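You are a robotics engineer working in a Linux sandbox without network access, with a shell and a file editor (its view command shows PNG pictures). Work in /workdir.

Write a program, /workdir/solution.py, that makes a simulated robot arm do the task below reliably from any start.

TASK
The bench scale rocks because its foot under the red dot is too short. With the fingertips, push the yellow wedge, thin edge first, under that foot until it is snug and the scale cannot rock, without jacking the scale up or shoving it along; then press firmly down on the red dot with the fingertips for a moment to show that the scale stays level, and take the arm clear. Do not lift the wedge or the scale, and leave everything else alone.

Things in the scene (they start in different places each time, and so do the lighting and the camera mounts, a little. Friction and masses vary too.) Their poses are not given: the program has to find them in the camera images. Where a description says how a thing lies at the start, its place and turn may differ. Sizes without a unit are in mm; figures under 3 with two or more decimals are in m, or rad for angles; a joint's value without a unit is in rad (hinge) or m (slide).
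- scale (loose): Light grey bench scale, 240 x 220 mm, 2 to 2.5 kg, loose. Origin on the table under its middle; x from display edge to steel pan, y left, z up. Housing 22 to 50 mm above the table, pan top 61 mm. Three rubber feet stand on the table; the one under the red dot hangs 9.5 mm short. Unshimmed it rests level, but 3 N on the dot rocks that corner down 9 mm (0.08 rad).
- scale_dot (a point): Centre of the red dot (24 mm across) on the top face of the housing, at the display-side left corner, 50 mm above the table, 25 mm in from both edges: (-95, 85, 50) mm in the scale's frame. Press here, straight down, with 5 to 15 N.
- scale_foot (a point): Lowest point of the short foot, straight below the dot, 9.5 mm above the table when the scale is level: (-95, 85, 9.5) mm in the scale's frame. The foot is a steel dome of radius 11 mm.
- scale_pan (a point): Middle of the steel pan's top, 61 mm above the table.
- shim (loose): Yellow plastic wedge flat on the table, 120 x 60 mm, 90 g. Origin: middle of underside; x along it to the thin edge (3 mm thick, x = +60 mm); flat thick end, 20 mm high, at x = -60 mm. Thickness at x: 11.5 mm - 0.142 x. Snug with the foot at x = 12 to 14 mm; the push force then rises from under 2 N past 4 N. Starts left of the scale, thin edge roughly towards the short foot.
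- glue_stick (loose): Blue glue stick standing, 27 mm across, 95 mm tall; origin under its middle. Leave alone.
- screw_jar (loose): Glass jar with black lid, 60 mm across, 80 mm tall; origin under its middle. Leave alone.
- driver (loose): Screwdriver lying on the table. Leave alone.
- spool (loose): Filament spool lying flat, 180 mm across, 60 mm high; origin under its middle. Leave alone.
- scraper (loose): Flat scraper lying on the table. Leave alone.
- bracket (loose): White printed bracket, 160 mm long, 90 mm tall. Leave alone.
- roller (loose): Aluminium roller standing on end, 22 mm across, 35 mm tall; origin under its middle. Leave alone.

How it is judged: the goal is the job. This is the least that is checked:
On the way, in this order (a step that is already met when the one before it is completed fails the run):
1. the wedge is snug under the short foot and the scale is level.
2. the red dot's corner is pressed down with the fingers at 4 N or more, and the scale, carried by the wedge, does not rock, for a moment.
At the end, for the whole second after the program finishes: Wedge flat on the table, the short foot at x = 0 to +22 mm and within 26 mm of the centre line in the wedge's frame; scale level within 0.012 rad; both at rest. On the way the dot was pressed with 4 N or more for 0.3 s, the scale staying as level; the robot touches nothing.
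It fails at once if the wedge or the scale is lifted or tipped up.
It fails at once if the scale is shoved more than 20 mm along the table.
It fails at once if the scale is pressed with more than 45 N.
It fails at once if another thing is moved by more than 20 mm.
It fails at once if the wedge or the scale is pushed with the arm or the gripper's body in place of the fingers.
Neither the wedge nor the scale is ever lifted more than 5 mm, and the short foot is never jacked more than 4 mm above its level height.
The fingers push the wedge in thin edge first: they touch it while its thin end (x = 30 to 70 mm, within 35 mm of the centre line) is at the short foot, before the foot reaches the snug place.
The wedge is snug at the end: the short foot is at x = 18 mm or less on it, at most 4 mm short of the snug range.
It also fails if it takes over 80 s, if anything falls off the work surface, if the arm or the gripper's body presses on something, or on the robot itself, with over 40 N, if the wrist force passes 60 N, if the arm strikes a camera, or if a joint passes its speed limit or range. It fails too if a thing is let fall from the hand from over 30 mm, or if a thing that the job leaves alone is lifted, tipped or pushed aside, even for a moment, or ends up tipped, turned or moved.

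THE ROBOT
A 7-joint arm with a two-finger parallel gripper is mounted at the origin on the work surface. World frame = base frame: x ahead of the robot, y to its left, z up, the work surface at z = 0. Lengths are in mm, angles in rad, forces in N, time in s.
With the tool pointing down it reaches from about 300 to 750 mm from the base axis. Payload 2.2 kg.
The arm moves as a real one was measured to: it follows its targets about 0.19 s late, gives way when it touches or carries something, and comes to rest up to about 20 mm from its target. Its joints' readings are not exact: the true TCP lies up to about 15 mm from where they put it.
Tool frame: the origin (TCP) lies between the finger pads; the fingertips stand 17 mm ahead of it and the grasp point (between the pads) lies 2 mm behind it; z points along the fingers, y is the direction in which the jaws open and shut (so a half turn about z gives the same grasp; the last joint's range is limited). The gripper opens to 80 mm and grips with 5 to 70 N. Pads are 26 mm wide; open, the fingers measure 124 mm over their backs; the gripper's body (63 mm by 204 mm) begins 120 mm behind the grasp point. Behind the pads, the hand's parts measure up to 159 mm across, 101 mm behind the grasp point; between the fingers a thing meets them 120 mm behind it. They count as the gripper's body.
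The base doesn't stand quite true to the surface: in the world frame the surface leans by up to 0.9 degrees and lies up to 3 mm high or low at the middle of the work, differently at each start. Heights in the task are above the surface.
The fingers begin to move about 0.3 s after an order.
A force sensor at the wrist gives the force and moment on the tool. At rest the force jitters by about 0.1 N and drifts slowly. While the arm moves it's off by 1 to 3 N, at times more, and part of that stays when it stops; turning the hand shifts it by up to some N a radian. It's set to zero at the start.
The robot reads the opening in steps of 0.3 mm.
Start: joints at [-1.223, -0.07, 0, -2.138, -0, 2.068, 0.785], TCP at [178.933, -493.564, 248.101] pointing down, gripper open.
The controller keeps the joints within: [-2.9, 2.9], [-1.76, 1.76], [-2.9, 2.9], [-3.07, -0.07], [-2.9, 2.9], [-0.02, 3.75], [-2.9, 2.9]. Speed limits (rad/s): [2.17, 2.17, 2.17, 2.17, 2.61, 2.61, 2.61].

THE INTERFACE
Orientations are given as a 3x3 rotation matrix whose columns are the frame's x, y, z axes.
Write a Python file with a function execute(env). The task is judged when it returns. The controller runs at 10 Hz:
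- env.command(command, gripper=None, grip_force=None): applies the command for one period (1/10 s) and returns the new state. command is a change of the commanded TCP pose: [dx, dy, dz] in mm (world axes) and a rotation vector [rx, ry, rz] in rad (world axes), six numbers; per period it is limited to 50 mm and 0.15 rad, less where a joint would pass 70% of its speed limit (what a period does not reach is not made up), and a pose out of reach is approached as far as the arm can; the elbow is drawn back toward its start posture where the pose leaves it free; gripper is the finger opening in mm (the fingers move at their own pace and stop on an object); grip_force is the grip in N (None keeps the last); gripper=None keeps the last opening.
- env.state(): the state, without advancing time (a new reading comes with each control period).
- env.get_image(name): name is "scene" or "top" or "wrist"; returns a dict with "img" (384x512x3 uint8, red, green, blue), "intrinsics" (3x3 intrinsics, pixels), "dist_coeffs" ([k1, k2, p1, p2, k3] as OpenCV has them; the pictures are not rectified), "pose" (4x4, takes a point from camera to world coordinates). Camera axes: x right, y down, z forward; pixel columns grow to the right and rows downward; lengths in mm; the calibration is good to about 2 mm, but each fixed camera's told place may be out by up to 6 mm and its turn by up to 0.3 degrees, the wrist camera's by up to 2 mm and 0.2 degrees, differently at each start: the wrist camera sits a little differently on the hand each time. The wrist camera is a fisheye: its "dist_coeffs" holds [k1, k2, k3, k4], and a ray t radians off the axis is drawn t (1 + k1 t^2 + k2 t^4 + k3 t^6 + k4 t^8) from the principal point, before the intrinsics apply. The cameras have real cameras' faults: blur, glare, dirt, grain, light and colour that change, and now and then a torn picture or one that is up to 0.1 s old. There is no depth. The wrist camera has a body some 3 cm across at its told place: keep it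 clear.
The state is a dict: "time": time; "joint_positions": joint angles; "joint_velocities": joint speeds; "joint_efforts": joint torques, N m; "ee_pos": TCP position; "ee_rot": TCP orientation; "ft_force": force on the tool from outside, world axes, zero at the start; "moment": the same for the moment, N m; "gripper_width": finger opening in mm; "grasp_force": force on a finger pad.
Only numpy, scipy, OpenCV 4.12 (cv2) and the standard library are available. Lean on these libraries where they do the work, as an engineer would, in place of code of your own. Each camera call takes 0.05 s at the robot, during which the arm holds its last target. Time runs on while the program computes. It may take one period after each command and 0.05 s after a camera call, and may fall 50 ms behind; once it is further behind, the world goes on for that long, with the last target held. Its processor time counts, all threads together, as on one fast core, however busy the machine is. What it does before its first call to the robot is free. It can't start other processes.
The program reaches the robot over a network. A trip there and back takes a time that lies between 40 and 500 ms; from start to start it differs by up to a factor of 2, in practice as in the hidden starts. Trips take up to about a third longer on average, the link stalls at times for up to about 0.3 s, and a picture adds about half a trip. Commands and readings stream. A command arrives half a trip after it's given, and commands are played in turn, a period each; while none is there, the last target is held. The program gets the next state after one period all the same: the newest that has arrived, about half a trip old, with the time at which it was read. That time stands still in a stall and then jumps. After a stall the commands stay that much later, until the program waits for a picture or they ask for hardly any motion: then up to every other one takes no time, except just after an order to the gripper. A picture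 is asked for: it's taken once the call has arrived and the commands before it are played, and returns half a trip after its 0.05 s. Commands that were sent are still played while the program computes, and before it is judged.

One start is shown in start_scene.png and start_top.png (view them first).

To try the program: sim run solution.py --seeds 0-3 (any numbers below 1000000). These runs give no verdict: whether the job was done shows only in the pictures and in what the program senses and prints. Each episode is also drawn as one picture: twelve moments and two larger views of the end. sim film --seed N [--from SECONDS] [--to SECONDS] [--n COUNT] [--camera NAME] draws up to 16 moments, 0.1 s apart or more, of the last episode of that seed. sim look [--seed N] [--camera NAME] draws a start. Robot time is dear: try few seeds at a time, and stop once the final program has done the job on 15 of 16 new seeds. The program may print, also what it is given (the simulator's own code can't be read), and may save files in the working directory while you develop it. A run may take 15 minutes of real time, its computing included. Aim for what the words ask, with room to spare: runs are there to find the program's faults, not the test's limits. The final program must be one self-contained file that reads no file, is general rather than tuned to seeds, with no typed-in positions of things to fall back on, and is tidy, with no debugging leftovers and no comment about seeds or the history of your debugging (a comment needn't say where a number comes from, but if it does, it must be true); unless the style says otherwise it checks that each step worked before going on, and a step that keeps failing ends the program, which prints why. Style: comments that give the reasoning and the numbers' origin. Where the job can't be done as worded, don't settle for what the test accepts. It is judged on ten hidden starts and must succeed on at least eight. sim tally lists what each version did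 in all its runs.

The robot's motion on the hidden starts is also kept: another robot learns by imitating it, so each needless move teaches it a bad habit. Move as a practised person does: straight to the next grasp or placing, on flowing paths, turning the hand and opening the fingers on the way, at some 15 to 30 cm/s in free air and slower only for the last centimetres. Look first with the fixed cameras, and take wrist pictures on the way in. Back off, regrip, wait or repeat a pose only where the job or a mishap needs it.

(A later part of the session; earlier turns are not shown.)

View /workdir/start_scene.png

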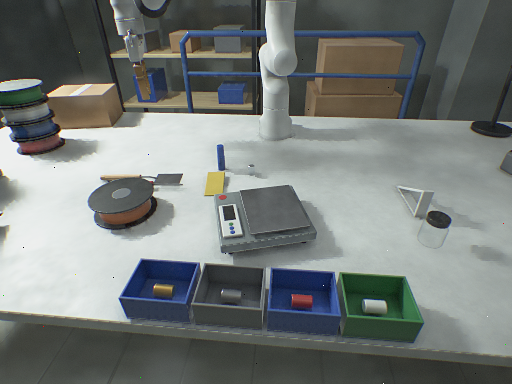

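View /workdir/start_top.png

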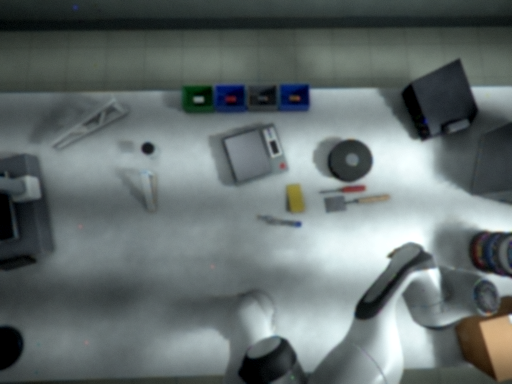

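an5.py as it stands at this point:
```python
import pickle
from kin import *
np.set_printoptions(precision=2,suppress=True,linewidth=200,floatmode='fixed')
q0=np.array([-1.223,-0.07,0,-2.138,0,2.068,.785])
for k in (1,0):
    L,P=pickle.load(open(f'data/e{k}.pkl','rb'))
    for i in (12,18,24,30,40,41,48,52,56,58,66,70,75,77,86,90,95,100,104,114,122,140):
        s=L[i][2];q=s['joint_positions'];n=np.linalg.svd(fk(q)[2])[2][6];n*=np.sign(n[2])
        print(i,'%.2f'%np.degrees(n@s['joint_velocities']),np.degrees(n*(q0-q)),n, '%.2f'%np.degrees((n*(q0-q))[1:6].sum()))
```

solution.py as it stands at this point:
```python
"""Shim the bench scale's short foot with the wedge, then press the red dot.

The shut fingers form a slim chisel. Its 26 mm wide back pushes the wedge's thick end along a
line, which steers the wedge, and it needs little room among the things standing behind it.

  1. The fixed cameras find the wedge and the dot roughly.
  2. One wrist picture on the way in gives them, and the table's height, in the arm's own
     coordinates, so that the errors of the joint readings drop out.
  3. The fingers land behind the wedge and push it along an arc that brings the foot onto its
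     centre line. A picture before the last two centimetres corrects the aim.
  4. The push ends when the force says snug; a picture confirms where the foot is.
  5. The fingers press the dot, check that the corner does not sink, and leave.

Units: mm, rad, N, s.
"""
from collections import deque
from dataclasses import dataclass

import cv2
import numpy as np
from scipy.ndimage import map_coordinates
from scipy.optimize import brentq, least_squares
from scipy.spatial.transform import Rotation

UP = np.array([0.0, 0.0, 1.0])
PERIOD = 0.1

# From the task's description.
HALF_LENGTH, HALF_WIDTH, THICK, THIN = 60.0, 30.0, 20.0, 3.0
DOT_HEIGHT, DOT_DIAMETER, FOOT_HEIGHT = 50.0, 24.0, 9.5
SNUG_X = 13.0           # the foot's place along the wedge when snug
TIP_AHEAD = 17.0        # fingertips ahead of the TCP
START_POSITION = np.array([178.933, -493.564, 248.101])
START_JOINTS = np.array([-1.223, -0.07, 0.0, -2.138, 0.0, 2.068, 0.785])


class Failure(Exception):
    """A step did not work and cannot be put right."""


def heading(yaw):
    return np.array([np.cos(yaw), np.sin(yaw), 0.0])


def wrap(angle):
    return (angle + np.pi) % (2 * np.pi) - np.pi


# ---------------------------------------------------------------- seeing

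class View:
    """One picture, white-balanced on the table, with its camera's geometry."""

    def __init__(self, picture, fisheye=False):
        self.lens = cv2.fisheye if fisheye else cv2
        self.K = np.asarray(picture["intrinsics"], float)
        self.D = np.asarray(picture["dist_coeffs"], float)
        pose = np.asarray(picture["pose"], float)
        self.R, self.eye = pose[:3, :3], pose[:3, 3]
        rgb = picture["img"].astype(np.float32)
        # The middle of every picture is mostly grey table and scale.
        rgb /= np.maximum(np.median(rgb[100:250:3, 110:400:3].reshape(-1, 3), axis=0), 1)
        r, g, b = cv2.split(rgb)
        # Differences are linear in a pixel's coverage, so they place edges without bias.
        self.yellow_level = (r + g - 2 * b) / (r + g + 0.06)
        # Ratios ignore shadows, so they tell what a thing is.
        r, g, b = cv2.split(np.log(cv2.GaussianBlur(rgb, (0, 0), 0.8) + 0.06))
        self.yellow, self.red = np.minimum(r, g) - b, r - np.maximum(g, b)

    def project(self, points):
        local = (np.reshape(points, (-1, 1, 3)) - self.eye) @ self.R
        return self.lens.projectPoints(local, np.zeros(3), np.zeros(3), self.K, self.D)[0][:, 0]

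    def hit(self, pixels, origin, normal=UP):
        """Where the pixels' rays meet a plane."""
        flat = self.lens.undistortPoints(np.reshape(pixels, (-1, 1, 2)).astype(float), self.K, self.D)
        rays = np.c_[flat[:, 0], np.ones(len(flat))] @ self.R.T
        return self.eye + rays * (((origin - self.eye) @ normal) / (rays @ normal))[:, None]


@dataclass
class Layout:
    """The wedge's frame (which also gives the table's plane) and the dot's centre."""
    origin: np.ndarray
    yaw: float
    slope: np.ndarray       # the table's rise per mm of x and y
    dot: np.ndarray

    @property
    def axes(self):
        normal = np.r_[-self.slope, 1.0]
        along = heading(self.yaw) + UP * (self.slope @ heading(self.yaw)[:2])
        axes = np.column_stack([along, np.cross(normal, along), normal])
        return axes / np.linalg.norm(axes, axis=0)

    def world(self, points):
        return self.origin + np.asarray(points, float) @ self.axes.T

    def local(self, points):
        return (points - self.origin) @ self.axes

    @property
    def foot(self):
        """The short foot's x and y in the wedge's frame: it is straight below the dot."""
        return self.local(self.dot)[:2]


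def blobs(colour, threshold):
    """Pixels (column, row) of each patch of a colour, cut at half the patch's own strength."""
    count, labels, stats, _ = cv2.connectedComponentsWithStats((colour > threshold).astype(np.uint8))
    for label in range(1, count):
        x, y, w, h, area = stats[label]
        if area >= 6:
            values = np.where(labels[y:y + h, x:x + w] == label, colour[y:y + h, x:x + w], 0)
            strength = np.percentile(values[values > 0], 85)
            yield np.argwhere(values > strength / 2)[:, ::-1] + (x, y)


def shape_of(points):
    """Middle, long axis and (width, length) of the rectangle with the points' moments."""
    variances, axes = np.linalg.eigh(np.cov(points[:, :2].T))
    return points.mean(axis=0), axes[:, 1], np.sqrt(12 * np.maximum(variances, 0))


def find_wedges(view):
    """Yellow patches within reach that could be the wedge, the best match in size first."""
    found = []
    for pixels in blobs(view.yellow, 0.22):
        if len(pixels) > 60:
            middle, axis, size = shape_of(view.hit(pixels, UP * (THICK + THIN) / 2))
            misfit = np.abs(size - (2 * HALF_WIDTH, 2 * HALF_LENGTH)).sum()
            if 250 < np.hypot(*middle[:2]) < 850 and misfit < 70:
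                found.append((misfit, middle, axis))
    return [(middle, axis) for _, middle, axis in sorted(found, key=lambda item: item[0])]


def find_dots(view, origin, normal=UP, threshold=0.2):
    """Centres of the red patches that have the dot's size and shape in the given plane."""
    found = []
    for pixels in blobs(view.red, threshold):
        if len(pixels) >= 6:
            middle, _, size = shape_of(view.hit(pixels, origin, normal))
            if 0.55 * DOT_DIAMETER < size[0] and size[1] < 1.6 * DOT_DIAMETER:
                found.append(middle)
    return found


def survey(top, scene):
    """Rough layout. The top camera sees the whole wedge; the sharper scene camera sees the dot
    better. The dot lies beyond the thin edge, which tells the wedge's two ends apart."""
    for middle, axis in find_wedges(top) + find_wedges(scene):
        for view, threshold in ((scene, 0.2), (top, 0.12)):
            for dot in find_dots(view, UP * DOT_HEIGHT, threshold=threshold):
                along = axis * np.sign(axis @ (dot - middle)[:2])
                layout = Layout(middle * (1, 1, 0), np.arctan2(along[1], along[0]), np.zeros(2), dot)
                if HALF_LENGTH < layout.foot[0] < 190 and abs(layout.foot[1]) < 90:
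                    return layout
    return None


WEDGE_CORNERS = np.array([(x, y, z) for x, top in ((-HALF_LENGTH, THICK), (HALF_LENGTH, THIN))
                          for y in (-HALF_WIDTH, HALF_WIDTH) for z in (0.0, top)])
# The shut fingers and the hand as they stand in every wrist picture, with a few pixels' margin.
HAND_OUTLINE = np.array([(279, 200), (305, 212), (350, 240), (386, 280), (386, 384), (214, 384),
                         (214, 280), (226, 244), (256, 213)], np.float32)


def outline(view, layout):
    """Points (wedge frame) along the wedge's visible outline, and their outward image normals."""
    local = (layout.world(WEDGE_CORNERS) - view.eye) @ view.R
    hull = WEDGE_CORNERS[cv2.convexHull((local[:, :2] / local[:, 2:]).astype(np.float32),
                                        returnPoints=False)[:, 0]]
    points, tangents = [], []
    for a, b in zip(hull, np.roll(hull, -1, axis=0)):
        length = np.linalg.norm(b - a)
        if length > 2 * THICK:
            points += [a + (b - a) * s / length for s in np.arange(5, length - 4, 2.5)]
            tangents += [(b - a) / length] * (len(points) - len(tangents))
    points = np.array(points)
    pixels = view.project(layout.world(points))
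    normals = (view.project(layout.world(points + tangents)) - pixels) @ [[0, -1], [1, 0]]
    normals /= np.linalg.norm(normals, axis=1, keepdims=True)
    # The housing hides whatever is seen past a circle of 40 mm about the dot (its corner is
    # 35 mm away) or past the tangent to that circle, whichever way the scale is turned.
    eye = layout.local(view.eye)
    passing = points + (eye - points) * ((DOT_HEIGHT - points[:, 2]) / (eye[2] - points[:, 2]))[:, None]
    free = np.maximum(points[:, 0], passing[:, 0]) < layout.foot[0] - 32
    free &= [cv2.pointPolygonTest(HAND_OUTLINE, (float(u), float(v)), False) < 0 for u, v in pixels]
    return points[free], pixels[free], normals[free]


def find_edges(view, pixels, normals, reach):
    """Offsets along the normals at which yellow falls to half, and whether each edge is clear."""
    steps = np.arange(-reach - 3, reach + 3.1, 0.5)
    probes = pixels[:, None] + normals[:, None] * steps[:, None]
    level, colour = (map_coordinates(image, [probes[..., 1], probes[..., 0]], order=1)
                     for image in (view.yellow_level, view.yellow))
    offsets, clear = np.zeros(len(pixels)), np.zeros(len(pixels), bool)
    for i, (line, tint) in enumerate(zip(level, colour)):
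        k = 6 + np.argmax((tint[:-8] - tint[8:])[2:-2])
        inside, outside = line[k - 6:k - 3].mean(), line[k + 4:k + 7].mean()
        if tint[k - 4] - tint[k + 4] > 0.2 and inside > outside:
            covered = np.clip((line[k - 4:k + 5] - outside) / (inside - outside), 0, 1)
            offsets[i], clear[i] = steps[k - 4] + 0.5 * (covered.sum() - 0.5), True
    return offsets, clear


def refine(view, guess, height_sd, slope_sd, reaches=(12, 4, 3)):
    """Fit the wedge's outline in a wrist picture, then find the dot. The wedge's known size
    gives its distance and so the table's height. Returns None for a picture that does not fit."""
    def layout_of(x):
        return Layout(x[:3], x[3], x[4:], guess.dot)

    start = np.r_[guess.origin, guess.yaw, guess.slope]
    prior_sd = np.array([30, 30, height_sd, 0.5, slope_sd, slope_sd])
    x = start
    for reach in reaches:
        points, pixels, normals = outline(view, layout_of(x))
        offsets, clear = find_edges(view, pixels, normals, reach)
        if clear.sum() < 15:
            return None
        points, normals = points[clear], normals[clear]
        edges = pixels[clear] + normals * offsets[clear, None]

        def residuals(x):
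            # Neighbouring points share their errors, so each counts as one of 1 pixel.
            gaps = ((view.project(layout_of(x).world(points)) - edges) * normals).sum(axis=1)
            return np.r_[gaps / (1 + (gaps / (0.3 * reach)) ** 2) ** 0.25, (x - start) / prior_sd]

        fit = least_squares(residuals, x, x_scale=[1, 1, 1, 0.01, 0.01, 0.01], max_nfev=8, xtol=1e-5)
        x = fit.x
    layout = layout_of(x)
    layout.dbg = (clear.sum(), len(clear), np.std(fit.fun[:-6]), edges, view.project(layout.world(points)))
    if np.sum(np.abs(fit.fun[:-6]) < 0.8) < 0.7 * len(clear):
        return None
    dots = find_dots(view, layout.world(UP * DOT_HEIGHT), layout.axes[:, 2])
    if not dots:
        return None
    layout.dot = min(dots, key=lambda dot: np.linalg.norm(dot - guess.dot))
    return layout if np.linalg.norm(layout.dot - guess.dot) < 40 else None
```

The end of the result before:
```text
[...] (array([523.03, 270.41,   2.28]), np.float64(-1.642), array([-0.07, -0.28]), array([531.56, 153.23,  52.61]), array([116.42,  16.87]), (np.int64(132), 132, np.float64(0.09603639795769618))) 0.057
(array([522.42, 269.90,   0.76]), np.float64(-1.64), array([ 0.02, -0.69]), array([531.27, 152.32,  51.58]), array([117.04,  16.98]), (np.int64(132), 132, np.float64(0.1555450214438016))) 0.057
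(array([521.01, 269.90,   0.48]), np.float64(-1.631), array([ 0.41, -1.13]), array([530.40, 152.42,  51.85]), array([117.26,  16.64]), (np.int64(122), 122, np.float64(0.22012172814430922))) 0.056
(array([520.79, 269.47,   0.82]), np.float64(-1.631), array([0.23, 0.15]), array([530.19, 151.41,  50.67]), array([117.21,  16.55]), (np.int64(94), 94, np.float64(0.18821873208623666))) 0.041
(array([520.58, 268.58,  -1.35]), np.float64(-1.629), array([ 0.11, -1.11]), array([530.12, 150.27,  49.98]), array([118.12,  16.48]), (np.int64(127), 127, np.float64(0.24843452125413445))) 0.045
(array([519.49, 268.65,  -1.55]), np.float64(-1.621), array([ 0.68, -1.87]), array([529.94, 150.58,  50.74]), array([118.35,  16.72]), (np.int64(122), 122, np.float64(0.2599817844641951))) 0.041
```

```bash
cd /workdir; cat > solution.py <<'E'
"""Shim the bench scale's short foot with the wedge, then press the red dot.

The shut fingers form a slim chisel. Its 26 mm wide back pushes the wedge's thick end along a
line, which steers the wedge, and it needs little room among the things standing behind it.

  1. The fixed cameras find the wedge and the dot roughly.
  2. One wrist picture on the way in gives them, and the table's height, in the arm's own
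     coordinates, so that the errors of the joint readings drop out.
  3. The fingers land behind the wedge and push it along an arc that brings the foot onto its
     centre line. A picture before the last centimetres corrects the aim.
  4. The push ends when the force says snug; a picture confirms where the foot is.
  5. The fingers press the dot, check that the corner does not sink, and leave.

Units: mm, rad, N, s.
"""
from collections import deque
from dataclasses import dataclass, replace

import cv2
import numpy as np
from scipy.interpolate import BPoly
from scipy.ndimage import map_coordinates
from scipy.optimize import least_squares
from scipy.spatial.transform import Rotation

UP = np.array([0.0, 0.0, 1.0])
PERIOD = 0.1

# From the task's description.
HALF_LENGTH, HALF_WIDTH, THICK, THIN = 60.0, 30.0, 20.0, 3.0
DOT_HEIGHT, DOT_DIAMETER = 50.0, 24.0
SNUG_X = 13.0           # the foot's place along the wedge when snug
TIP_AHEAD = 17.0        # fingertips ahead of the TCP
START_POSITION = np.array([178.933, -493.564, 248.101])
START_JOINTS = np.array([-1.223, -0.07, 0.0, -2.138, 0.0, 2.068, 0.785])


class Failure(Exception):
    """A step did not work and cannot be put right."""


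def turn(yaw):
    return Rotation.from_rotvec(UP * yaw)


def wrap(angle):
    return (angle + np.pi) % (2 * np.pi) - np.pi


# ---------------------------------------------------------------- seeing

class View:
    """One picture, as maps of colour, with its camera's geometry."""

    def __init__(self, env, name):
        picture = env.get_image(name)
        self.lens = cv2.fisheye if name == "wrist" else cv2
        self.K = np.asarray(picture["intrinsics"], float)
        self.D = np.asarray(picture["dist_coeffs"], float)
        pose = np.asarray(picture["pose"], float)
        self.R, self.eye = pose[:3, :3], pose[:3, 3]
        # White balance: the middle of every picture is mostly grey table and scale.
        rgb = picture["img"].astype(np.float32)
        rgb /= np.maximum(np.median(rgb[100:250:3, 110:400:3].reshape(-1, 3), axis=0), 1)
        # Ratios of the channels ignore shadows; the 0.06 keeps black pixels from being all noise.
        r, g, b = cv2.split(rgb)
        self.sharp_yellow = (r + g - 2 * b) / (r + g + 0.06)
        r, g, b = cv2.split(np.log(cv2.GaussianBlur(rgb, (0, 0), 0.8) + 0.06))
        self.yellow, self.red = np.minimum(r, g) - b, r - np.maximum(g, b)

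    def project(self, points):
        local = (np.reshape(points, (-1, 1, 3)) - self.eye) @ self.R
        return self.lens.projectPoints(local, np.zeros(3), np.zeros(3), self.K, self.D)[0][:, 0]

    def hit(self, pixels, height):
        """Where the pixels' rays meet a level plane."""
        flat = self.lens.undistortPoints(pixels.reshape(-1, 1, 2).astype(float), self.K, self.D)
        rays = np.c_[flat[:, 0], np.ones(len(flat))] @ self.R.T
        return self.eye + rays * (height - self.eye[2]) / rays[:, 2:]


@dataclass
class Layout:
    """The wedge's frame, whose origin also gives the table's height, and the dot's centre."""
    origin: np.ndarray
    yaw: float
    dot: np.ndarray

    def world(self, points):
        return self.origin + turn(self.yaw).apply(points)

    def local(self, points):
        return turn(-self.yaw).apply(points - self.origin)

    @property
    def foot(self):
        """The short foot's x and y in the wedge's frame: it is straight below the dot."""
        return self.local(self.dot)[:2]


def patches(view, colour, threshold, height):
    """Middle, long axis and (width, length) of each patch of a colour, laid on a level plane.
    A patch is cut at half its own strength, so that blur does not change its size."""
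    count, labels, stats, _ = cv2.connectedComponentsWithStats((colour > threshold).astype(np.uint8))
    for label in 1 + np.flatnonzero(stats[1:count, cv2.CC_STAT_AREA] >= 8):
        x, y, w, h, _ = stats[label]
        values = np.where(labels[y:y + h, x:x + w] == label, colour[y:y + h, x:x + w], 0)
        pixels = np.argwhere(values > np.percentile(values[values > 0], 85) / 2)[:, ::-1] + (x, y)
        if len(pixels) >= 6:
            points = view.hit(pixels, height)
            variances, axes = np.linalg.eigh(np.cov(points[:, :2].T))
            yield points.mean(axis=0), axes[:, 1], np.sqrt(12 * np.abs(variances))


def find_wedges(view):
    """Yellow patches within reach that could be the wedge, the best match in size first."""
    found = [(np.abs(size - (2 * HALF_WIDTH, 2 * HALF_LENGTH)).sum(), middle, axis)
             for middle, axis, size in patches(view, view.yellow, 0.22, (THICK + THIN) / 2)]
    return [(middle, axis) for misfit, middle, axis in sorted(found, key=lambda item: item[0])
            if misfit < 60 and 250 < np.hypot(*middle[:2]) < 850]


def find_dots(view, height, threshold=0.2):
    """Centres of the red patches that have the dot's size and shape."""
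    return [middle for middle, _, size in patches(view, view.red, threshold, height)
            if 0.5 * DOT_DIAMETER < size[0] and size[1] < 1.6 * DOT_DIAMETER]


def survey(env):
    """Rough layout. The top camera sees the whole wedge; the sharper scene camera sees the dot
    better. The dot lies beyond the thin edge, which tells the wedge's two ends apart."""
    for _ in range(3):
        top, scene = View(env, "top"), View(env, "scene")
        dots = find_dots(scene, DOT_HEIGHT) + find_dots(top, DOT_HEIGHT, threshold=0.12)
        for middle, axis in find_wedges(top) + find_wedges(scene):
            for dot in dots:
                along = axis * np.sign(axis @ (dot - middle)[:2])
                layout = Layout(middle * (1, 1, 0), np.arctan2(along[1], along[0]), dot)
                if HALF_LENGTH < layout.foot[0] < 190 and abs(layout.foot[1]) < 95:
                    return layout
    raise Failure("the fixed cameras do not show the wedge pointing at the red dot")


# The wedge's outline shows 0.3 mm inside its nominal size (measured against touches of the table).
WEDGE_CORNERS = np.array([(x, y, z) for x, top in ((0.3 - HALF_LENGTH, THICK), (HALF_LENGTH - 0.3, THIN))
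                          for y in (0.3 - HALF_WIDTH, HALF_WIDTH - 0.3) for z in (0.0, top)])
# The shut fingers as they stand in every wrist picture, with some pixels of margin.
FINGER_OUTLINE = np.array([(279, 200), (305, 212), (350, 240), (386, 280), (386, 384), (214, 384),
                           (214, 280), (226, 244), (256, 213)], np.float32)


def outline(view, layout):
    """Points (wedge frame) along the wedge's visible outline, their pixels and outward normals."""
    local = (layout.world(WEDGE_CORNERS) - view.eye) @ view.R
    order = cv2.convexHull((local[:, :2] / local[:, 2:]).astype(np.float32), returnPoints=False)
    hull = WEDGE_CORNERS[order[:, 0]]
    points, tangents = [], []
    for a, b in zip(hull, np.roll(hull, -1, axis=0)):
        length = np.linalg.norm(b - a)
        if length > 2 * THICK:
            for s in np.arange(4, length - 3, 2.0):
                points.append(a + (b - a) * s / length)
                tangents.append((b - a) / length)
    points = np.array(points)
    pixels = view.project(layout.world(points))
    normals = (view.project(layout.world(points + tangents)) - pixels) @ [[0, -1], [1, 0]]
    normals /= np.linalg.norm(normals, axis=1, keepdims=True)
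    # Leave out what the fingers hide, and what the housing may: its edge is 25 mm before the
    # dot, more where the wedge meets it askew.
    eye = layout.local(view.eye)
    at_housing = points + (eye - points) * (DOT_HEIGHT - points[:, 2:]) / (eye[2] - points[:, 2:])
    seen = np.maximum(points[:, 0], at_housing[:, 0]) < layout.foot[0] - 36
    seen &= [cv2.pointPolygonTest(FINGER_OUTLINE, (float(u), float(v)), False) < 0 for u, v in pixels]
    return points[seen], pixels[seen], normals[seen]


def find_edges(view, pixels, normals, reach):
    """Offsets along the normals at which yellow falls to half; NaN where it does not fall."""
    steps = np.arange(-reach - 3, reach + 3.1, 0.5)
    probes = pixels[:, None] + normals[:, None] * steps[:, None]
    sharp, smooth = (map_coordinates(image, [probes[..., 1], probes[..., 0]], order=1)
                     for image in (view.sharp_yellow, view.yellow))
    offsets = np.full(len(pixels), np.nan)
    for i, (line, tint) in enumerate(zip(sharp, smooth)):
        fall = (tint[:-8] - tint[8:])[2:-2]
        k = 6 + np.argmax(fall)
        inside, outside = line[k - 6:k - 3].mean(), line[k + 4:k + 7].mean()
        if fall.max() > 0.2 and inside > outside:
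            covered = np.clip((line[k - 4:k + 5] - outside) / (inside - outside), 0, 1)
            offsets[i] = steps[k - 4] + 0.5 * (covered.sum() - 0.5)
    return offsets


def fit_wedge(view, guess, height_sd):
    """Fit the wedge's outline, coarse to fine; None if it does not fit. The wedge's known size
    gives its distance, and so the table's height, which the guess has to within height_sd."""
    def layout_of(x):
        return Layout(x[:3], x[3], guess.dot)

    x = start = np.r_[guess.origin, guess.yaw]
    for reach in (14, 6, 3):
        points, pixels, normals = outline(view, layout_of(x))
        offsets = find_edges(view, pixels, normals, reach)
        found = np.isfinite(offsets)
        if found.sum() < 15:
            return None
        points, normals = points[found], normals[found]
        edges = pixels[found] + normals * offsets[found, None]

        def residuals(x):
            gaps = ((view.project(layout_of(x).world(points)) - edges) * normals).sum(axis=1)
            return np.r_[gaps, (x - start) / (30, 30, height_sd, 0.5)]

        fit = least_squares(residuals, x, x_scale=(1, 1, 1, 0.01), loss="soft_l1", f_scale=reach / 4,
                            max_nfev=12, xtol=1e-5)
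        x = fit.x
    return layout_of(x) if np.sum(np.abs(fit.fun[:-4]) < 1.0) > 0.7 * len(found) else None


def look(arm, guess, height_sd):
    """The layout from a wrist picture; a spoiled picture is taken again."""
    for _ in range(4):
        view = arm.picture()
        layout = fit_wedge(view, guess, height_sd)
        if layout is not None:
            for dot in find_dots(view, layout.origin[2] + DOT_HEIGHT):
                if np.linalg.norm(dot - guess.dot) < 45:
                    return replace(layout, dot=dot)
    raise Failure("the wrist camera does not show the wedge and the dot where they should be")


# ---------------------------------------------------------------- moving

# The arm's links (a, d, twist in quarter turns; a Panda's), which reproduce its reported TCP.
LINKS = ((0, 333, 0), (0, 0, -1), (0, 316, 1), (82.5, 0, 1), (-82.5, 384, -1), (0, 0, 1), (88, 0, 1))
FLANGE, TCP = 107.0, 295.3
# Fitted to logged joint torques: the arm is a set of joint springs plus a spring at the flange,
# against dry friction and a steady bias. These, not noise, leave it 10 mm off its target.
JOINT_STIFFNESS = np.array([35.0, 30, 44, 24, 28, 24, 8])               # N m / rad
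FLANGE_STIFFNESS = np.array([400.0, 400, 400, 16, 16, 16])              # N / m, N m / rad
FRICTION = np.array([0.65, 1.15, 0.75, 0.95, 0.68, 0.84, 0.45])         # N m
BIAS = np.array([-0.2, -2.0, 0.5, 0.5, -0.17, 0.13, 0.0])               # N m
MM = np.array([1000.0, 1000, 1000, 1, 1, 1])


def jacobians(joints):
    """Jacobians (m, rad) of the flange and of the TCP."""
    R, p, axes, origins = np.eye(3), np.zeros(3), [], []
    for (a, d, twist), angle in zip(LINKS, joints):
        p = p + R[:, 0] * a
        if twist:
            R = R @ [[1, 0, 0], [0, 0, -twist], [0, twist, 0]]
        p = p + R[:, 2] * d
        c, s = np.cos(angle), np.sin(angle)
        R = R @ [[c, -s, 0], [s, c, 0], [0, 0, 1]]
        axes.append(R[:, 2])
        origins.append(p)
    return [np.c_[np.cross(axes, p + R[:, 2] * length - origins) / 1000, axes].T for length in (FLANGE, TCP)]


def difference(a, b):
    """The six-number step that takes pose b to pose a; a pose is (position, Rotation)."""
    return np.r_[a[0] - b[0], (a[1] * b[1].inv()).as_rotvec()]


class Arm:
    """Makes the fingertips follow 'hands': arrays (x, y, z, yaw, lean). x, y, z is the middle of
    the fingertips, yaw the direction that the pushing finger's back faces, and lean tips the top
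    of the hand that way."""

    def __init__(self, env):
        self.env, self.state = env, env.state()
        self.face(START_JOINTS[0] + np.pi / 2, START_JOINTS[0])
        self.sent = self.pose_of(self.hand)
        self.recent = deque([self.sent] * 10, maxlen=10)    # the last second's targets
        self.sliding = np.zeros(7)                          # each joint's direction of travel
        self.trim = np.zeros(6)

    def face(self, yaw, bearing):
        """Either finger can push. Choose the one that turns the wrist less to face yaw when the
        arm points at bearing. Returns yaw, unwrapped to suit. Only for the start pose."""
        twist = wrap(2 * (yaw + np.pi / 2 - bearing)) / 2
        self.quarter = np.sign(wrap(bearing + twist - yaw)) * np.pi / 2
        self.hand = np.r_[START_POSITION - UP * TIP_AHEAD, START_JOINTS[0] - self.quarter, 0.0]
        return bearing + twist - self.quarter

    def pose_of(self, hand):
        rotation = Rotation.from_euler("ZYZX", [hand[3], hand[4], self.quarter, np.pi]) \
            if False else turn(hand[3]) * Rotation.from_euler("y", hand[4]) * turn(self.quarter) \
            * Rotation.from_euler("x", np.pi)
        return hand[:3] - rotation.apply(UP * TIP_AHEAD), rotation

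    @property
    def tip(self):
        return self.state["ee_pos"] + self.state["ee_rot"][:, 2] * TIP_AHEAD

    @property
    def force(self):
        return np.asarray(self.state["ft_force"])

    def straying(self):
        """The error across the path. Readings are 0.3 to 0.9 s behind the targets, so the pose
        is compared with the nearest point of the path of that time."""
        actual = self.state["ee_pos"], Rotation.from_matrix(self.state["ee_rot"])
        errors = np.array([difference(target, actual) for target in list(self.recent)[:-2]])
        starts, spans = errors[:-1], np.diff(errors, axis=0)
        shares = -(starts * spans)[:, :3].sum(axis=1) / ((spans[:, :3] ** 2).sum(axis=1) + 1e-9)
        nearest = starts + spans * np.clip(shares, 0, 1)[:, None]
        return nearest[np.argmin(np.linalg.norm(nearest[:, :3], axis=1))]

    def step(self, hand, trim=True, yield_along=None, press=0.0):
        """One period towards a hand. The command leads the target by the springs' stretch that
        overcomes friction and gives the wanted downward force; trim integrates what is left,
        except along a direction in which the fingers are meant to be stopped."""
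        target, joints = self.pose_of(hand), self.state["joint_positions"]
        flange, tcp = jacobians(joints)
        # Besides the step itself, the controller takes 5% a period off the elbow's swing.
        idle = np.linalg.svd(tcp)[2][-1]
        travel = np.linalg.pinv(tcp) @ (difference(target, self.recent[-1]) / MM)
        travel += 0.05 * idle * (idle * (START_JOINTS - joints))[1:6].sum()
        self.sliding = np.clip(self.sliding + np.clip(travel / 0.0006, -0.8, 0.8), -1, 1)
        stiffness = np.diag(JOINT_STIFFNESS) + flange.T @ (FLANGE_STIFFNESS[:, None] * flange)
        torque = FRICTION * self.sliding + BIAS - tcp[2] * press
        if trim:
            error = self.straying()
            if yield_along is not None:
                error[:3] -= yield_along * (yield_along @ error[:3])
            # A gain of 0.1 a period stays well damped with five or six periods of delay.
            limit = np.array([12, 12, 12, 0.04, 0.04, 0.04])
            self.trim = np.clip(self.trim + 0.1 * error, -limit, limit)
        lead = MM * (tcp @ np.linalg.solve(stiffness, torque)) + self.trim
        command = target[0] + lead[:3], Rotation.from_rotvec(lead[3:]) * target[1]
        self.state = self.env.command(difference(command, self.sent), gripper=0.0, grip_force=20.0)
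        self.hand, self.sent = hand, command
        self.recent.append(target)

    def follow(self, path, speeds, trim=True):
        for hand in timed(path, speeds):
            self.step(hand, trim)

    def picture(self):
        view = View(self.env, "wrist")
        self.state = self.env.state()
        self.recent.extend([self.recent[-1]] * 4)           # the target is held meanwhile
        return view


def curve(*controls):
    """Hands along the Bezier curve with the given control hands."""
    return BPoly(np.array(controls)[:, None], [0, 1])(np.linspace(0, 1, 60))


def timed(path, speeds, acceleration=500.0):
    """One hand per period along a path, from rest to rest, within a speed limit for each point.
    A radian of turning counts as 200 mm, which keeps the joints far below their limits."""
    gaps = np.linalg.norm(np.diff(path, axis=0) * (1, 1, 1, 200, 200), axis=1) + 1e-6
    speeds = np.r_[0.0, np.broadcast_to(speeds, len(path))[1:-1], 0.0]
    for i, gap in enumerate(gaps):
        speeds[i + 1] = min(speeds[i + 1], np.sqrt(speeds[i] ** 2 + 2 * acceleration * gap))
    for i, gap in reversed(list(enumerate(gaps))):
        speeds[i] = min(speeds[i], np.sqrt(speeds[i + 1] ** 2 + 2 * acceleration * gap))
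    spans = 2 * gaps / (speeds[:-1] + speeds[1:])
    ends = np.cumsum(spans)
    times = np.linspace(0, ends[-1], int(np.ceil(ends[-1] / PERIOD)) + 1)[1:]
    i = np.minimum(np.searchsorted(ends, times), len(gaps) - 1)
    t = times - (ends - spans)[i]
    shares = (speeds[i] + (speeds[i + 1] - speeds[i]) * t / (2 * spans[i])) * t / gaps[i]
    return path[i] + (path[i + 1] - path[i]) * shares[:, None]


# ---------------------------------------------------------------- the job

LOOK_HEIGHT = 125.0     # fingertips pass 30 mm above the tallest thing, the glue stick
PUSH_HEIGHT = 10.0      # half way up the thick end: equal room for error above and below
FINGER_BACK = 4.0       # a finger's thickness at the thick end's top edge
LANDING_GAP = 8.0
LANDING_LEAN = 0.25     # about the fingers' taper, so they take no more room higher up
LAST_STRETCH = 18.0     # pushed slowly, by feel
CENTROID_X = -15.0      # of the wedge's section
SPREAD = 3400.0         # mm^2: mean square distance along it from there to the edges it rests on
PRESS_FORCE = 9.0       # middle of the 5 to 15 N asked for


def slide(layout, steer, distance):
    """The layout after a push. Pushing b mm to the right of the centre line balances the table's
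    friction when b = SPREAD * curvature + (centroid to thick end) * sideways drift, both to the
    left. Half of b = steer goes to each, as they move the foot across about equally well."""
    curvature, drift = steer / 2 / SPREAD, steer / 2 / (HALF_LENGTH + CENTROID_X)
    angle = curvature * distance
    chord = turn(angle / 2).apply([1, drift, 0]) * distance * np.sinc(angle / (2 * np.pi))
    centroid = np.array([CENTROID_X, 0, 0])
    return Layout(layout.world(centroid + chord - turn(angle).apply(centroid)), layout.yaw + angle, layout.dot)


def plan_push(layout):
    """The steer and distance that bring the foot to the snug place on the centre line."""
    fit = least_squares(lambda x: slide(layout, *x).foot - (SNUG_X, 0), [0.0, layout.foot[0] - SNUG_X],
                        xtol=1e-3, ftol=1e-3)
    return fit.x


def behind(layout, offset, gap=0.0, lean=0.0, height=PUSH_HEIGHT):
    """The hand behind the thick end, offset mm left of the centre line."""
    x = -HALF_LENGTH - FINGER_BACK - gap - (THICK - PUSH_HEIGHT) * np.tan(lean)
    return np.r_[layout.world([x, offset, height]), layout.yaw, lean]


def finger_offset(steer):
    """The fingers' 26 mm line of contact should straddle the balance point. That lies nearer the
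    middle than steer when the sloping finger also bears down on the thick end."""
    return -np.clip(0.65 * steer, -17, 17)


def approach(arm, layout):
    """Fly to above the landing place, shutting the fingers and turning the hand on the way."""
    layout.yaw = arm.face(layout.yaw, np.arctan2(layout.origin[1], layout.origin[0]))
    above = behind(layout, finger_offset(plan_push(layout)[0]), LANDING_GAP, LANDING_LEAN, LOOK_HEIGHT)
    path = curve(arm.hand, above + (0, 0, 45, 0, 0), above)
    arm.follow(path, np.interp(np.linalg.norm(path - above, axis=1), (0, 80), (40, 290)), trim=False)


def push_near(arm, layout):
    """Land behind the wedge and, in one sweep that brings the hand upright, push it to
    LAST_STRETCH short of snug. Returns the layout to be expected."""
    steer, distance = plan_push(layout)
    offset, distance = finger_offset(steer), distance - LAST_STRETCH
    corner = behind(layout, offset, LANDING_GAP, LANDING_LEAN)
    landing = curve(arm.hand, corner + (0, 0, 60, 0, 0), corner, corner, corner,
                    behind(layout, offset, lean=LANDING_LEAN))
    sweep = [behind(slide(layout, steer, distance * s), offset, lean=LANDING_LEAN * (1 - s))
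             for s in np.linspace(0, 1, 30)[1:]]
    speeds = np.r_[np.interp(landing[:, 2] - corner[2], (5, 60), (40, 200)), np.full(len(sweep), 80)]
    arm.follow(np.vstack([landing, sweep]), speeds)
    return slide(layout, steer, distance)


def push_snug(arm, layout):
    """Push slowly until the force rises. Returns the layout to be expected."""
    steer, distance = plan_push(layout)
    start, start_tip = arm.hand, arm.tip
    grip = layout.local(start[:3])
    steer = np.clip(steer, -grip[1] - 12, -grip[1] + 12)
    along = turn(layout.yaw).apply([1, 0, 0])
    forces, rise, pushed = [], 0.0, 0.0
    while rise < 3.0 and pushed < distance + 30:
        pushed += PERIOD * (25 if pushed < distance - 4 else 12)
        moved = slide(layout, steer, min(pushed, distance))
        place = moved.world(grip + (max(pushed - distance, 0), 0, 0))
        arm.step(np.r_[place, start[3] + moved.yaw - layout.yaw, 0], yield_along=along)
        forces.append(-arm.force @ along)
        rise = np.mean(forces[-2:]) - np.median(forces[:7])
    print("rise", rise, "pushed", pushed, distance)
    for _ in range(2):
        arm.step(np.r_[arm.hand[:3] - along * (along @ (arm.hand[:3] - arm.tip)), arm.hand[3:]], trim=False)
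    return slide(layout, steer, along @ (arm.tip - start_tip))


def press_dot(arm, layout):
    """Arc back off the wedge and over the housing, and press the dot."""
    start, dot = arm.hand, np.r_[layout.dot, arm.hand[3:]]
    back, up = np.r_[turn(layout.yaw).apply([-1, 0, 0]), 0, 0], np.r_[UP, 0, 0]
    path = curve(start, start + 14 * back + 10 * up, start + 4 * back + 85 * up, dot + 45 * up, dot + 35 * up, dot)
    arm.follow(path, np.interp(np.linalg.norm(path - dot, axis=1), (5, 50), (35, 170)))
    zero = arm.force[2]
    effort, held, touch = 0.0, 0, None
    for period in range(50):
        force = arm.force[2] - zero
        if touch is None and force > 1.5:
            touch = arm.tip[2]
        held = held + 1 if force > 6 else 0
        if held >= 5:
            break
        if period < 4:
            effort += PRESS_FORCE / 4
        elif period > 9:
            effort += 0.12 * (PRESS_FORCE - force)
        arm.step(dot, trim=False, press=effort)
    else:
        raise Failure("the fingers met no firm resistance on the dot")
    print("press", force, "sink", touch - arm.tip[2], "vs seen", layout.local(arm.tip) - layout.local(layout.dot))


def leave(arm):
    arm.follow(curve(arm.hand, arm.hand + (0, 0, 120, 0, 0)), 220, trim=False)


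def execute(env):
    arm = Arm(env)
    try:
        layout = survey(env)
        print("survey", layout, layout.foot)
        approach(arm, layout)
        layout = look(arm, layout, height_sd=10)
        print("look", layout, layout.foot, plan_push(layout), arm.quarter)
        guess = push_near(arm, layout)
        layout = look(arm, guess, height_sd=1)
        print("near", layout, layout.foot, "expected", guess.foot, "dyaw", layout.yaw - guess.yaw, "tip", layout.local(arm.tip))
        guess = push_snug(arm, layout)
        layout = look(arm, guess, height_sd=1)
        print("snug", layout, layout.foot, "expected", guess.foot, "dyaw", layout.yaw - guess.yaw, "tip", layout.local(arm.tip))
        press_dot(arm, layout)
    except Failure as failure:
        print("Stopped:", failure)
    leave(arm)
E
python3 - <<'E'
s=open('/workdir/solution.py').read()
a=s.index('        rotation = Rotation.from_euler("ZYZX"');b=s.index('        return hand[:3] - rotation')
s=s[:a]+'        rotation = Rotation.from_euler("ZY", hand[3:]) * Rotation.from_euler("ZX", [self.quarter, np.pi])\n'+s[b:]
open('/workdir/solution.py','w').write(s)
E
cat > wrap.txt <<'E'


_execute = execute
def execute(env):
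    import pickle, os
    np.set_printoptions(precision=2, suppress=True, floatmode='fixed', legacy='1.25')
    L, P = [], []
    class Spy:
        def state(s): return env.state()
        def get_image(s, n):
            p = env.get_image(n); P.append((n, p, env.state(), len(L))); return p
        def command(s, c, **k): return env.command(c, **k)
    step = Arm.step
    def spy(self, hand, *a, **k):
        step(self, hand, *a, **k)
        L.append(dict(hand=hand, sent=(self.sent[0], self.sent[1].as_matrix()), s=self.state, trim=self.trim.copy(), sl=self.sliding.copy(), tip=self.tip, quarter=self.quarter))
    Arm.step = spy
    try:
        _execute(Spy())
    finally:
        name = 'data/r%05d.pkl' % (int(P[0][1]['pose'][0, 3] * 1e4) % 100000)
        pickle.dump((L, P), open(name, 'wb')); print('saved', name, 'pics', len(P))
E
cat > off.py <<'E'
import pickle,time
from solution import *
np.set_printoptions(precision=1,suppress=True,linewidth=200,floatmode='fixed')
class Env:
    def __init__(s,P,L): s.P=list(P);s.s=L[0][2]
    def state(s): return s.s
    def get_image(s,n): return s.P.pop(0)[1]
    def command(s,c,**k): print(c[:3],np.degrees(c[3:]));return s.s
for k in (1,0):
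    L,P=pickle.load(open(f'data/e{k}.pkl','rb'));e=Env(P,L);a=Arm(e);l=survey(e);t=time.process_time();approach(a,l);print(l,a.hand,a.quarter,time.process_time()-t)
    t=time.process_time();l=look(a,l,10);print(l,plan_push(l),time.process_time()-t)
    if k: a.step=lambda h,*x,**k:print(l.local(h[:3]),np.degrees(h[3:]));push_near(a,l)
E
python3 off.py
```

```text
[-0.7  4.3  4.8] [-1.7  0.3  1.4]
[ 5.0  3.6 -0.7] [-0.3  0.2  1.2]
[ 8.9  5.6 -1.1] [-0.1  0.3  1.6]
[12.4  7.8 -1.5] [-0.1  0.4  2.2]
[16.0 10.0 -2.0] [-0.2  0.5  2.8]
[19.3 12.2 -2.4] [-0.3  0.6  3.4]
[21.1 13.3 -2.7] [-0.3  0.6  3.7]
[21.1 13.3 -2.8] [-0.4  0.6  3.7]
[21.1 13.3 -2.8] [-0.4  0.6  3.8]
[21.0 13.4 -2.9] [-0.4  0.5  3.8]
[21.0 13.4 -2.9] [-0.4  0.5  3.8]
[21.0 13.4 -3.0] [-0.5  0.5  3.8]
[21.0 13.4 -3.1] [-0.5  0.5  3.8]
[20.9 13.4 -3.2] [-0.5  0.4  3.8]
[20.9 13.4 -3.3] [-0.5  0.4  3.8]
[20.9 13.4 -3.4] [-0.5  0.3  3.8]
[20.8 13.4 -3.5] [-0.6  0.3  3.7]
[20.8 13.3 -3.7] [-0.6  0.3  3.7]
[20.7 13.3 -3.8] [-0.6  0.2  3.7]
[20.7 13.3 -4.0] [-0.6  0.2  3.7]
[20.7 13.3 -4.3] [-0.6  0.2  3.7]
[20.6 13.2 -4.6] [-0.6  0.1  3.7]
[20.5 13.2 -5.0] [-0.6  0.1  3.7]
[20.3 13.1 -5.5] [-0.6  0.0  3.7]
[17.7 11.4 -5.5] [-0.5  0.0  3.2]
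[14.8  9.3 -5.1] [-0.3 -0.2  2.5]
[12.4  7.5 -4.7] [-0.1 -0.5  1.9]
[10.0  5.9 -4.3] [-0.1 -0.5  1.4]
[ 7.5  4.4 -4.1] [-0.0 -0.4  1.0]
[ 4.1  2.7 -4.1] [-0.1 -0.0  0.8]
[ 3.0 -0.7 -6.4] [0.1 0.0 0.4]
[ 1.1 -1.9 -4.3] [0.2 0.1 0.1]
Layout(origin=array([ 661.9, -105.2,    0.0]), yaw=np.float64(1.9264648298643257), dot=array([637.9,  36.6,  50.0])) [ 682.8 -177.0  125.0    1.9    0.2] -1.5707963267948966 0.017901802999999994
Layout(origin=array([ 661.8, -114.3,    5.2]), yaw=np.float64(1.874989611610987), dot=array([656.1,  27.5,  55.2])) [-11.9 127.6] 0.04769077399999988
[-66.4  -0.8 117.5] [110.3  14.3]
[-67.5   0.3 110.8] [109.9  14.3]
[-69.0   1.9  99.4] [109.4  14.3]
[-70.7   3.7  83.3] [108.8  14.3]
[-72.2   5.3  64.5] [108.2  14.3]
[-73.2   6.3  49.0] [107.9  14.3]
[-73.7   6.9  37.3] [107.7  14.3]
[-74.0   7.2  28.5] [107.6  14.3]
[-74.0   7.5  21.8] [107.5  14.3]
[-73.9   7.6  16.8] [107.5  14.3]
[-73.4   7.7  12.8] [107.4  14.3]
[-71.0   7.7  10.1] [107.4  14.3]
[-67.2   7.7  10.0] [107.4  14.3]
[-62.2   7.5  10.0] [107.0  13.8]
[-55.5   7.2  10.0] [106.4  12.9]
[-48.7   6.7  10.0] [105.7  12.1]
[-42.0   6.2  10.0] [105.1  11.2]
[-35.2   5.6  10.0] [104.4  10.4]
[-28.5   4.9  10.0] [103.8   9.5]
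[-21.7   4.2  10.0] [103.1   8.7]
[-15.0   3.3  10.0] [102.4   7.8]
[-8.3  2.4 10.0] [101.8   7.0]
[-1.6  1.4 10.0] [101.1   6.1]
[ 5.1  0.4 10.0] [100.5   5.2]
[11.8 -0.8 10.0] [99.8  4.4]
[18.4 -2.0 10.0] [99.2  3.5]
[25.1 -3.3 10.0] [98.5  2.7]
[31.7 -4.7 10.0] [97.9  1.8]
[38.4 -6.2 10.0] [97.2  1.0]
[43.9 -7.5 10.0] [96.7  0.3]
[45.9 -7.9 10.0] [96.5  0.0]
[2.9 7.1 4.9] [-1.2 -1.0  1.0]
[ 3.4  7.4 -0.6] [-0.1 -0.4  0.7]
[ 4.3 11.2 -0.8] [ 0.1 -0.2  0.8]
[ 6.0 15.7 -1.1] [ 0.1 -0.2  1.2]
[ 7.7 20.2 -1.5] [ 0.1 -0.3  1.5]
[ 9.2 24.0 -1.8] [ 0.1 -0.3  1.8]
[10.0 26.0 -2.0] [ 0.2 -0.3  1.9]
[10.0 26.1 -2.0] [ 0.2 -0.3  1.9]
[10.0 26.0 -2.0] [ 0.2 -0.3  1.9]
[10.0 26.0 -2.1] [ 0.2 -0.3  1.9]
[10.0 26.0 -2.1] [ 0.2 -0.3  1.9]
[10.0 26.0 -2.1] [ 0.2 -0.3  1.9]
[10.0 26.0 -2.2] [ 0.2 -0.3  1.9]
[10.0 26.0 -2.2] [ 0.2 -0.3  1.9]
[10.1 26.0 -2.2] [ 0.3 -0.3  1.9]
[10.1 26.0 -2.3] [ 0.3 -0.3  1.9]
[10.1 26.0 -2.3] [ 0.3 -0.3  1.9]
[10.1 26.0 -2.4] [ 0.3 -0.2  1.9]
[10.1 26.0 -2.4] [ 0.3 -0.2  1.9]
[10.1 26.0 -2.5] [ 0.3 -0.2  1.9]
[10.1 25.9 -2.6] [ 0.3 -0.2  1.9]
[10.1 25.9 -2.6] [ 0.3 -0.2  1.9]
[10.1 25.9 -2.7] [ 0.3 -0.2  1.9]
[10.1 25.9 -2.8] [ 0.3 -0.2  1.9]
[10.1 25.9 -2.9] [ 0.3 -0.2  1.9]
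[10.1 25.9 -3.0] [ 0.4 -0.1  1.9]
[10.1 25.9 -3.2] [ 0.4 -0.1  1.9]
[10.1 25.9 -3.3] [ 0.4 -0.1  1.9]
[10.1 25.8 -3.5] [ 0.4 -0.1  1.9]
[10.1 25.8 -3.7] [ 0.4 -0.1  1.9]
[10.1 25.8 -4.1] [ 0.4 -0.1  1.9]
[10.1 25.7 -4.5] [ 0.4 -0.1  1.9]
[ 9.6 24.3 -4.8] [ 0.4 -0.0  1.8]
[ 7.9 20.0 -4.6] [ 0.3 -0.0  1.5]
[ 6.1 15.5 -4.3] [ 0.2 -0.0  1.2]
[ 4.5 11.4 -3.9] [ 0.2 -0.0  0.9]
[ 3.3  8.3 -3.6] [ 0.1 -0.0  0.6]
[ 2.3  5.8 -3.6] [ 0.1 -0.0  0.4]
[ 1.3  3.4 -3.9] [ 0.1 -0.0  0.3]
[ 1.0 -1.5 -4.4] [0.2 0.1 0.0]
Layout(origin=array([506.8, 279.4,   0.0]), yaw=np.float64(-1.6969668131584705), dot=array([528.2, 151.6,  50.0])) [507.3 354.5 125.0  -1.7   0.2] 1.5707963267948966 0.020599263999999895
Layout(origin=array([523.4, 270.7,   4.4]), yaw=np.float64(-1.6429942176396486), dot=array([531.9, 154.4,  54.4])) [  7.2 103.2] 0.057302688000000046
```

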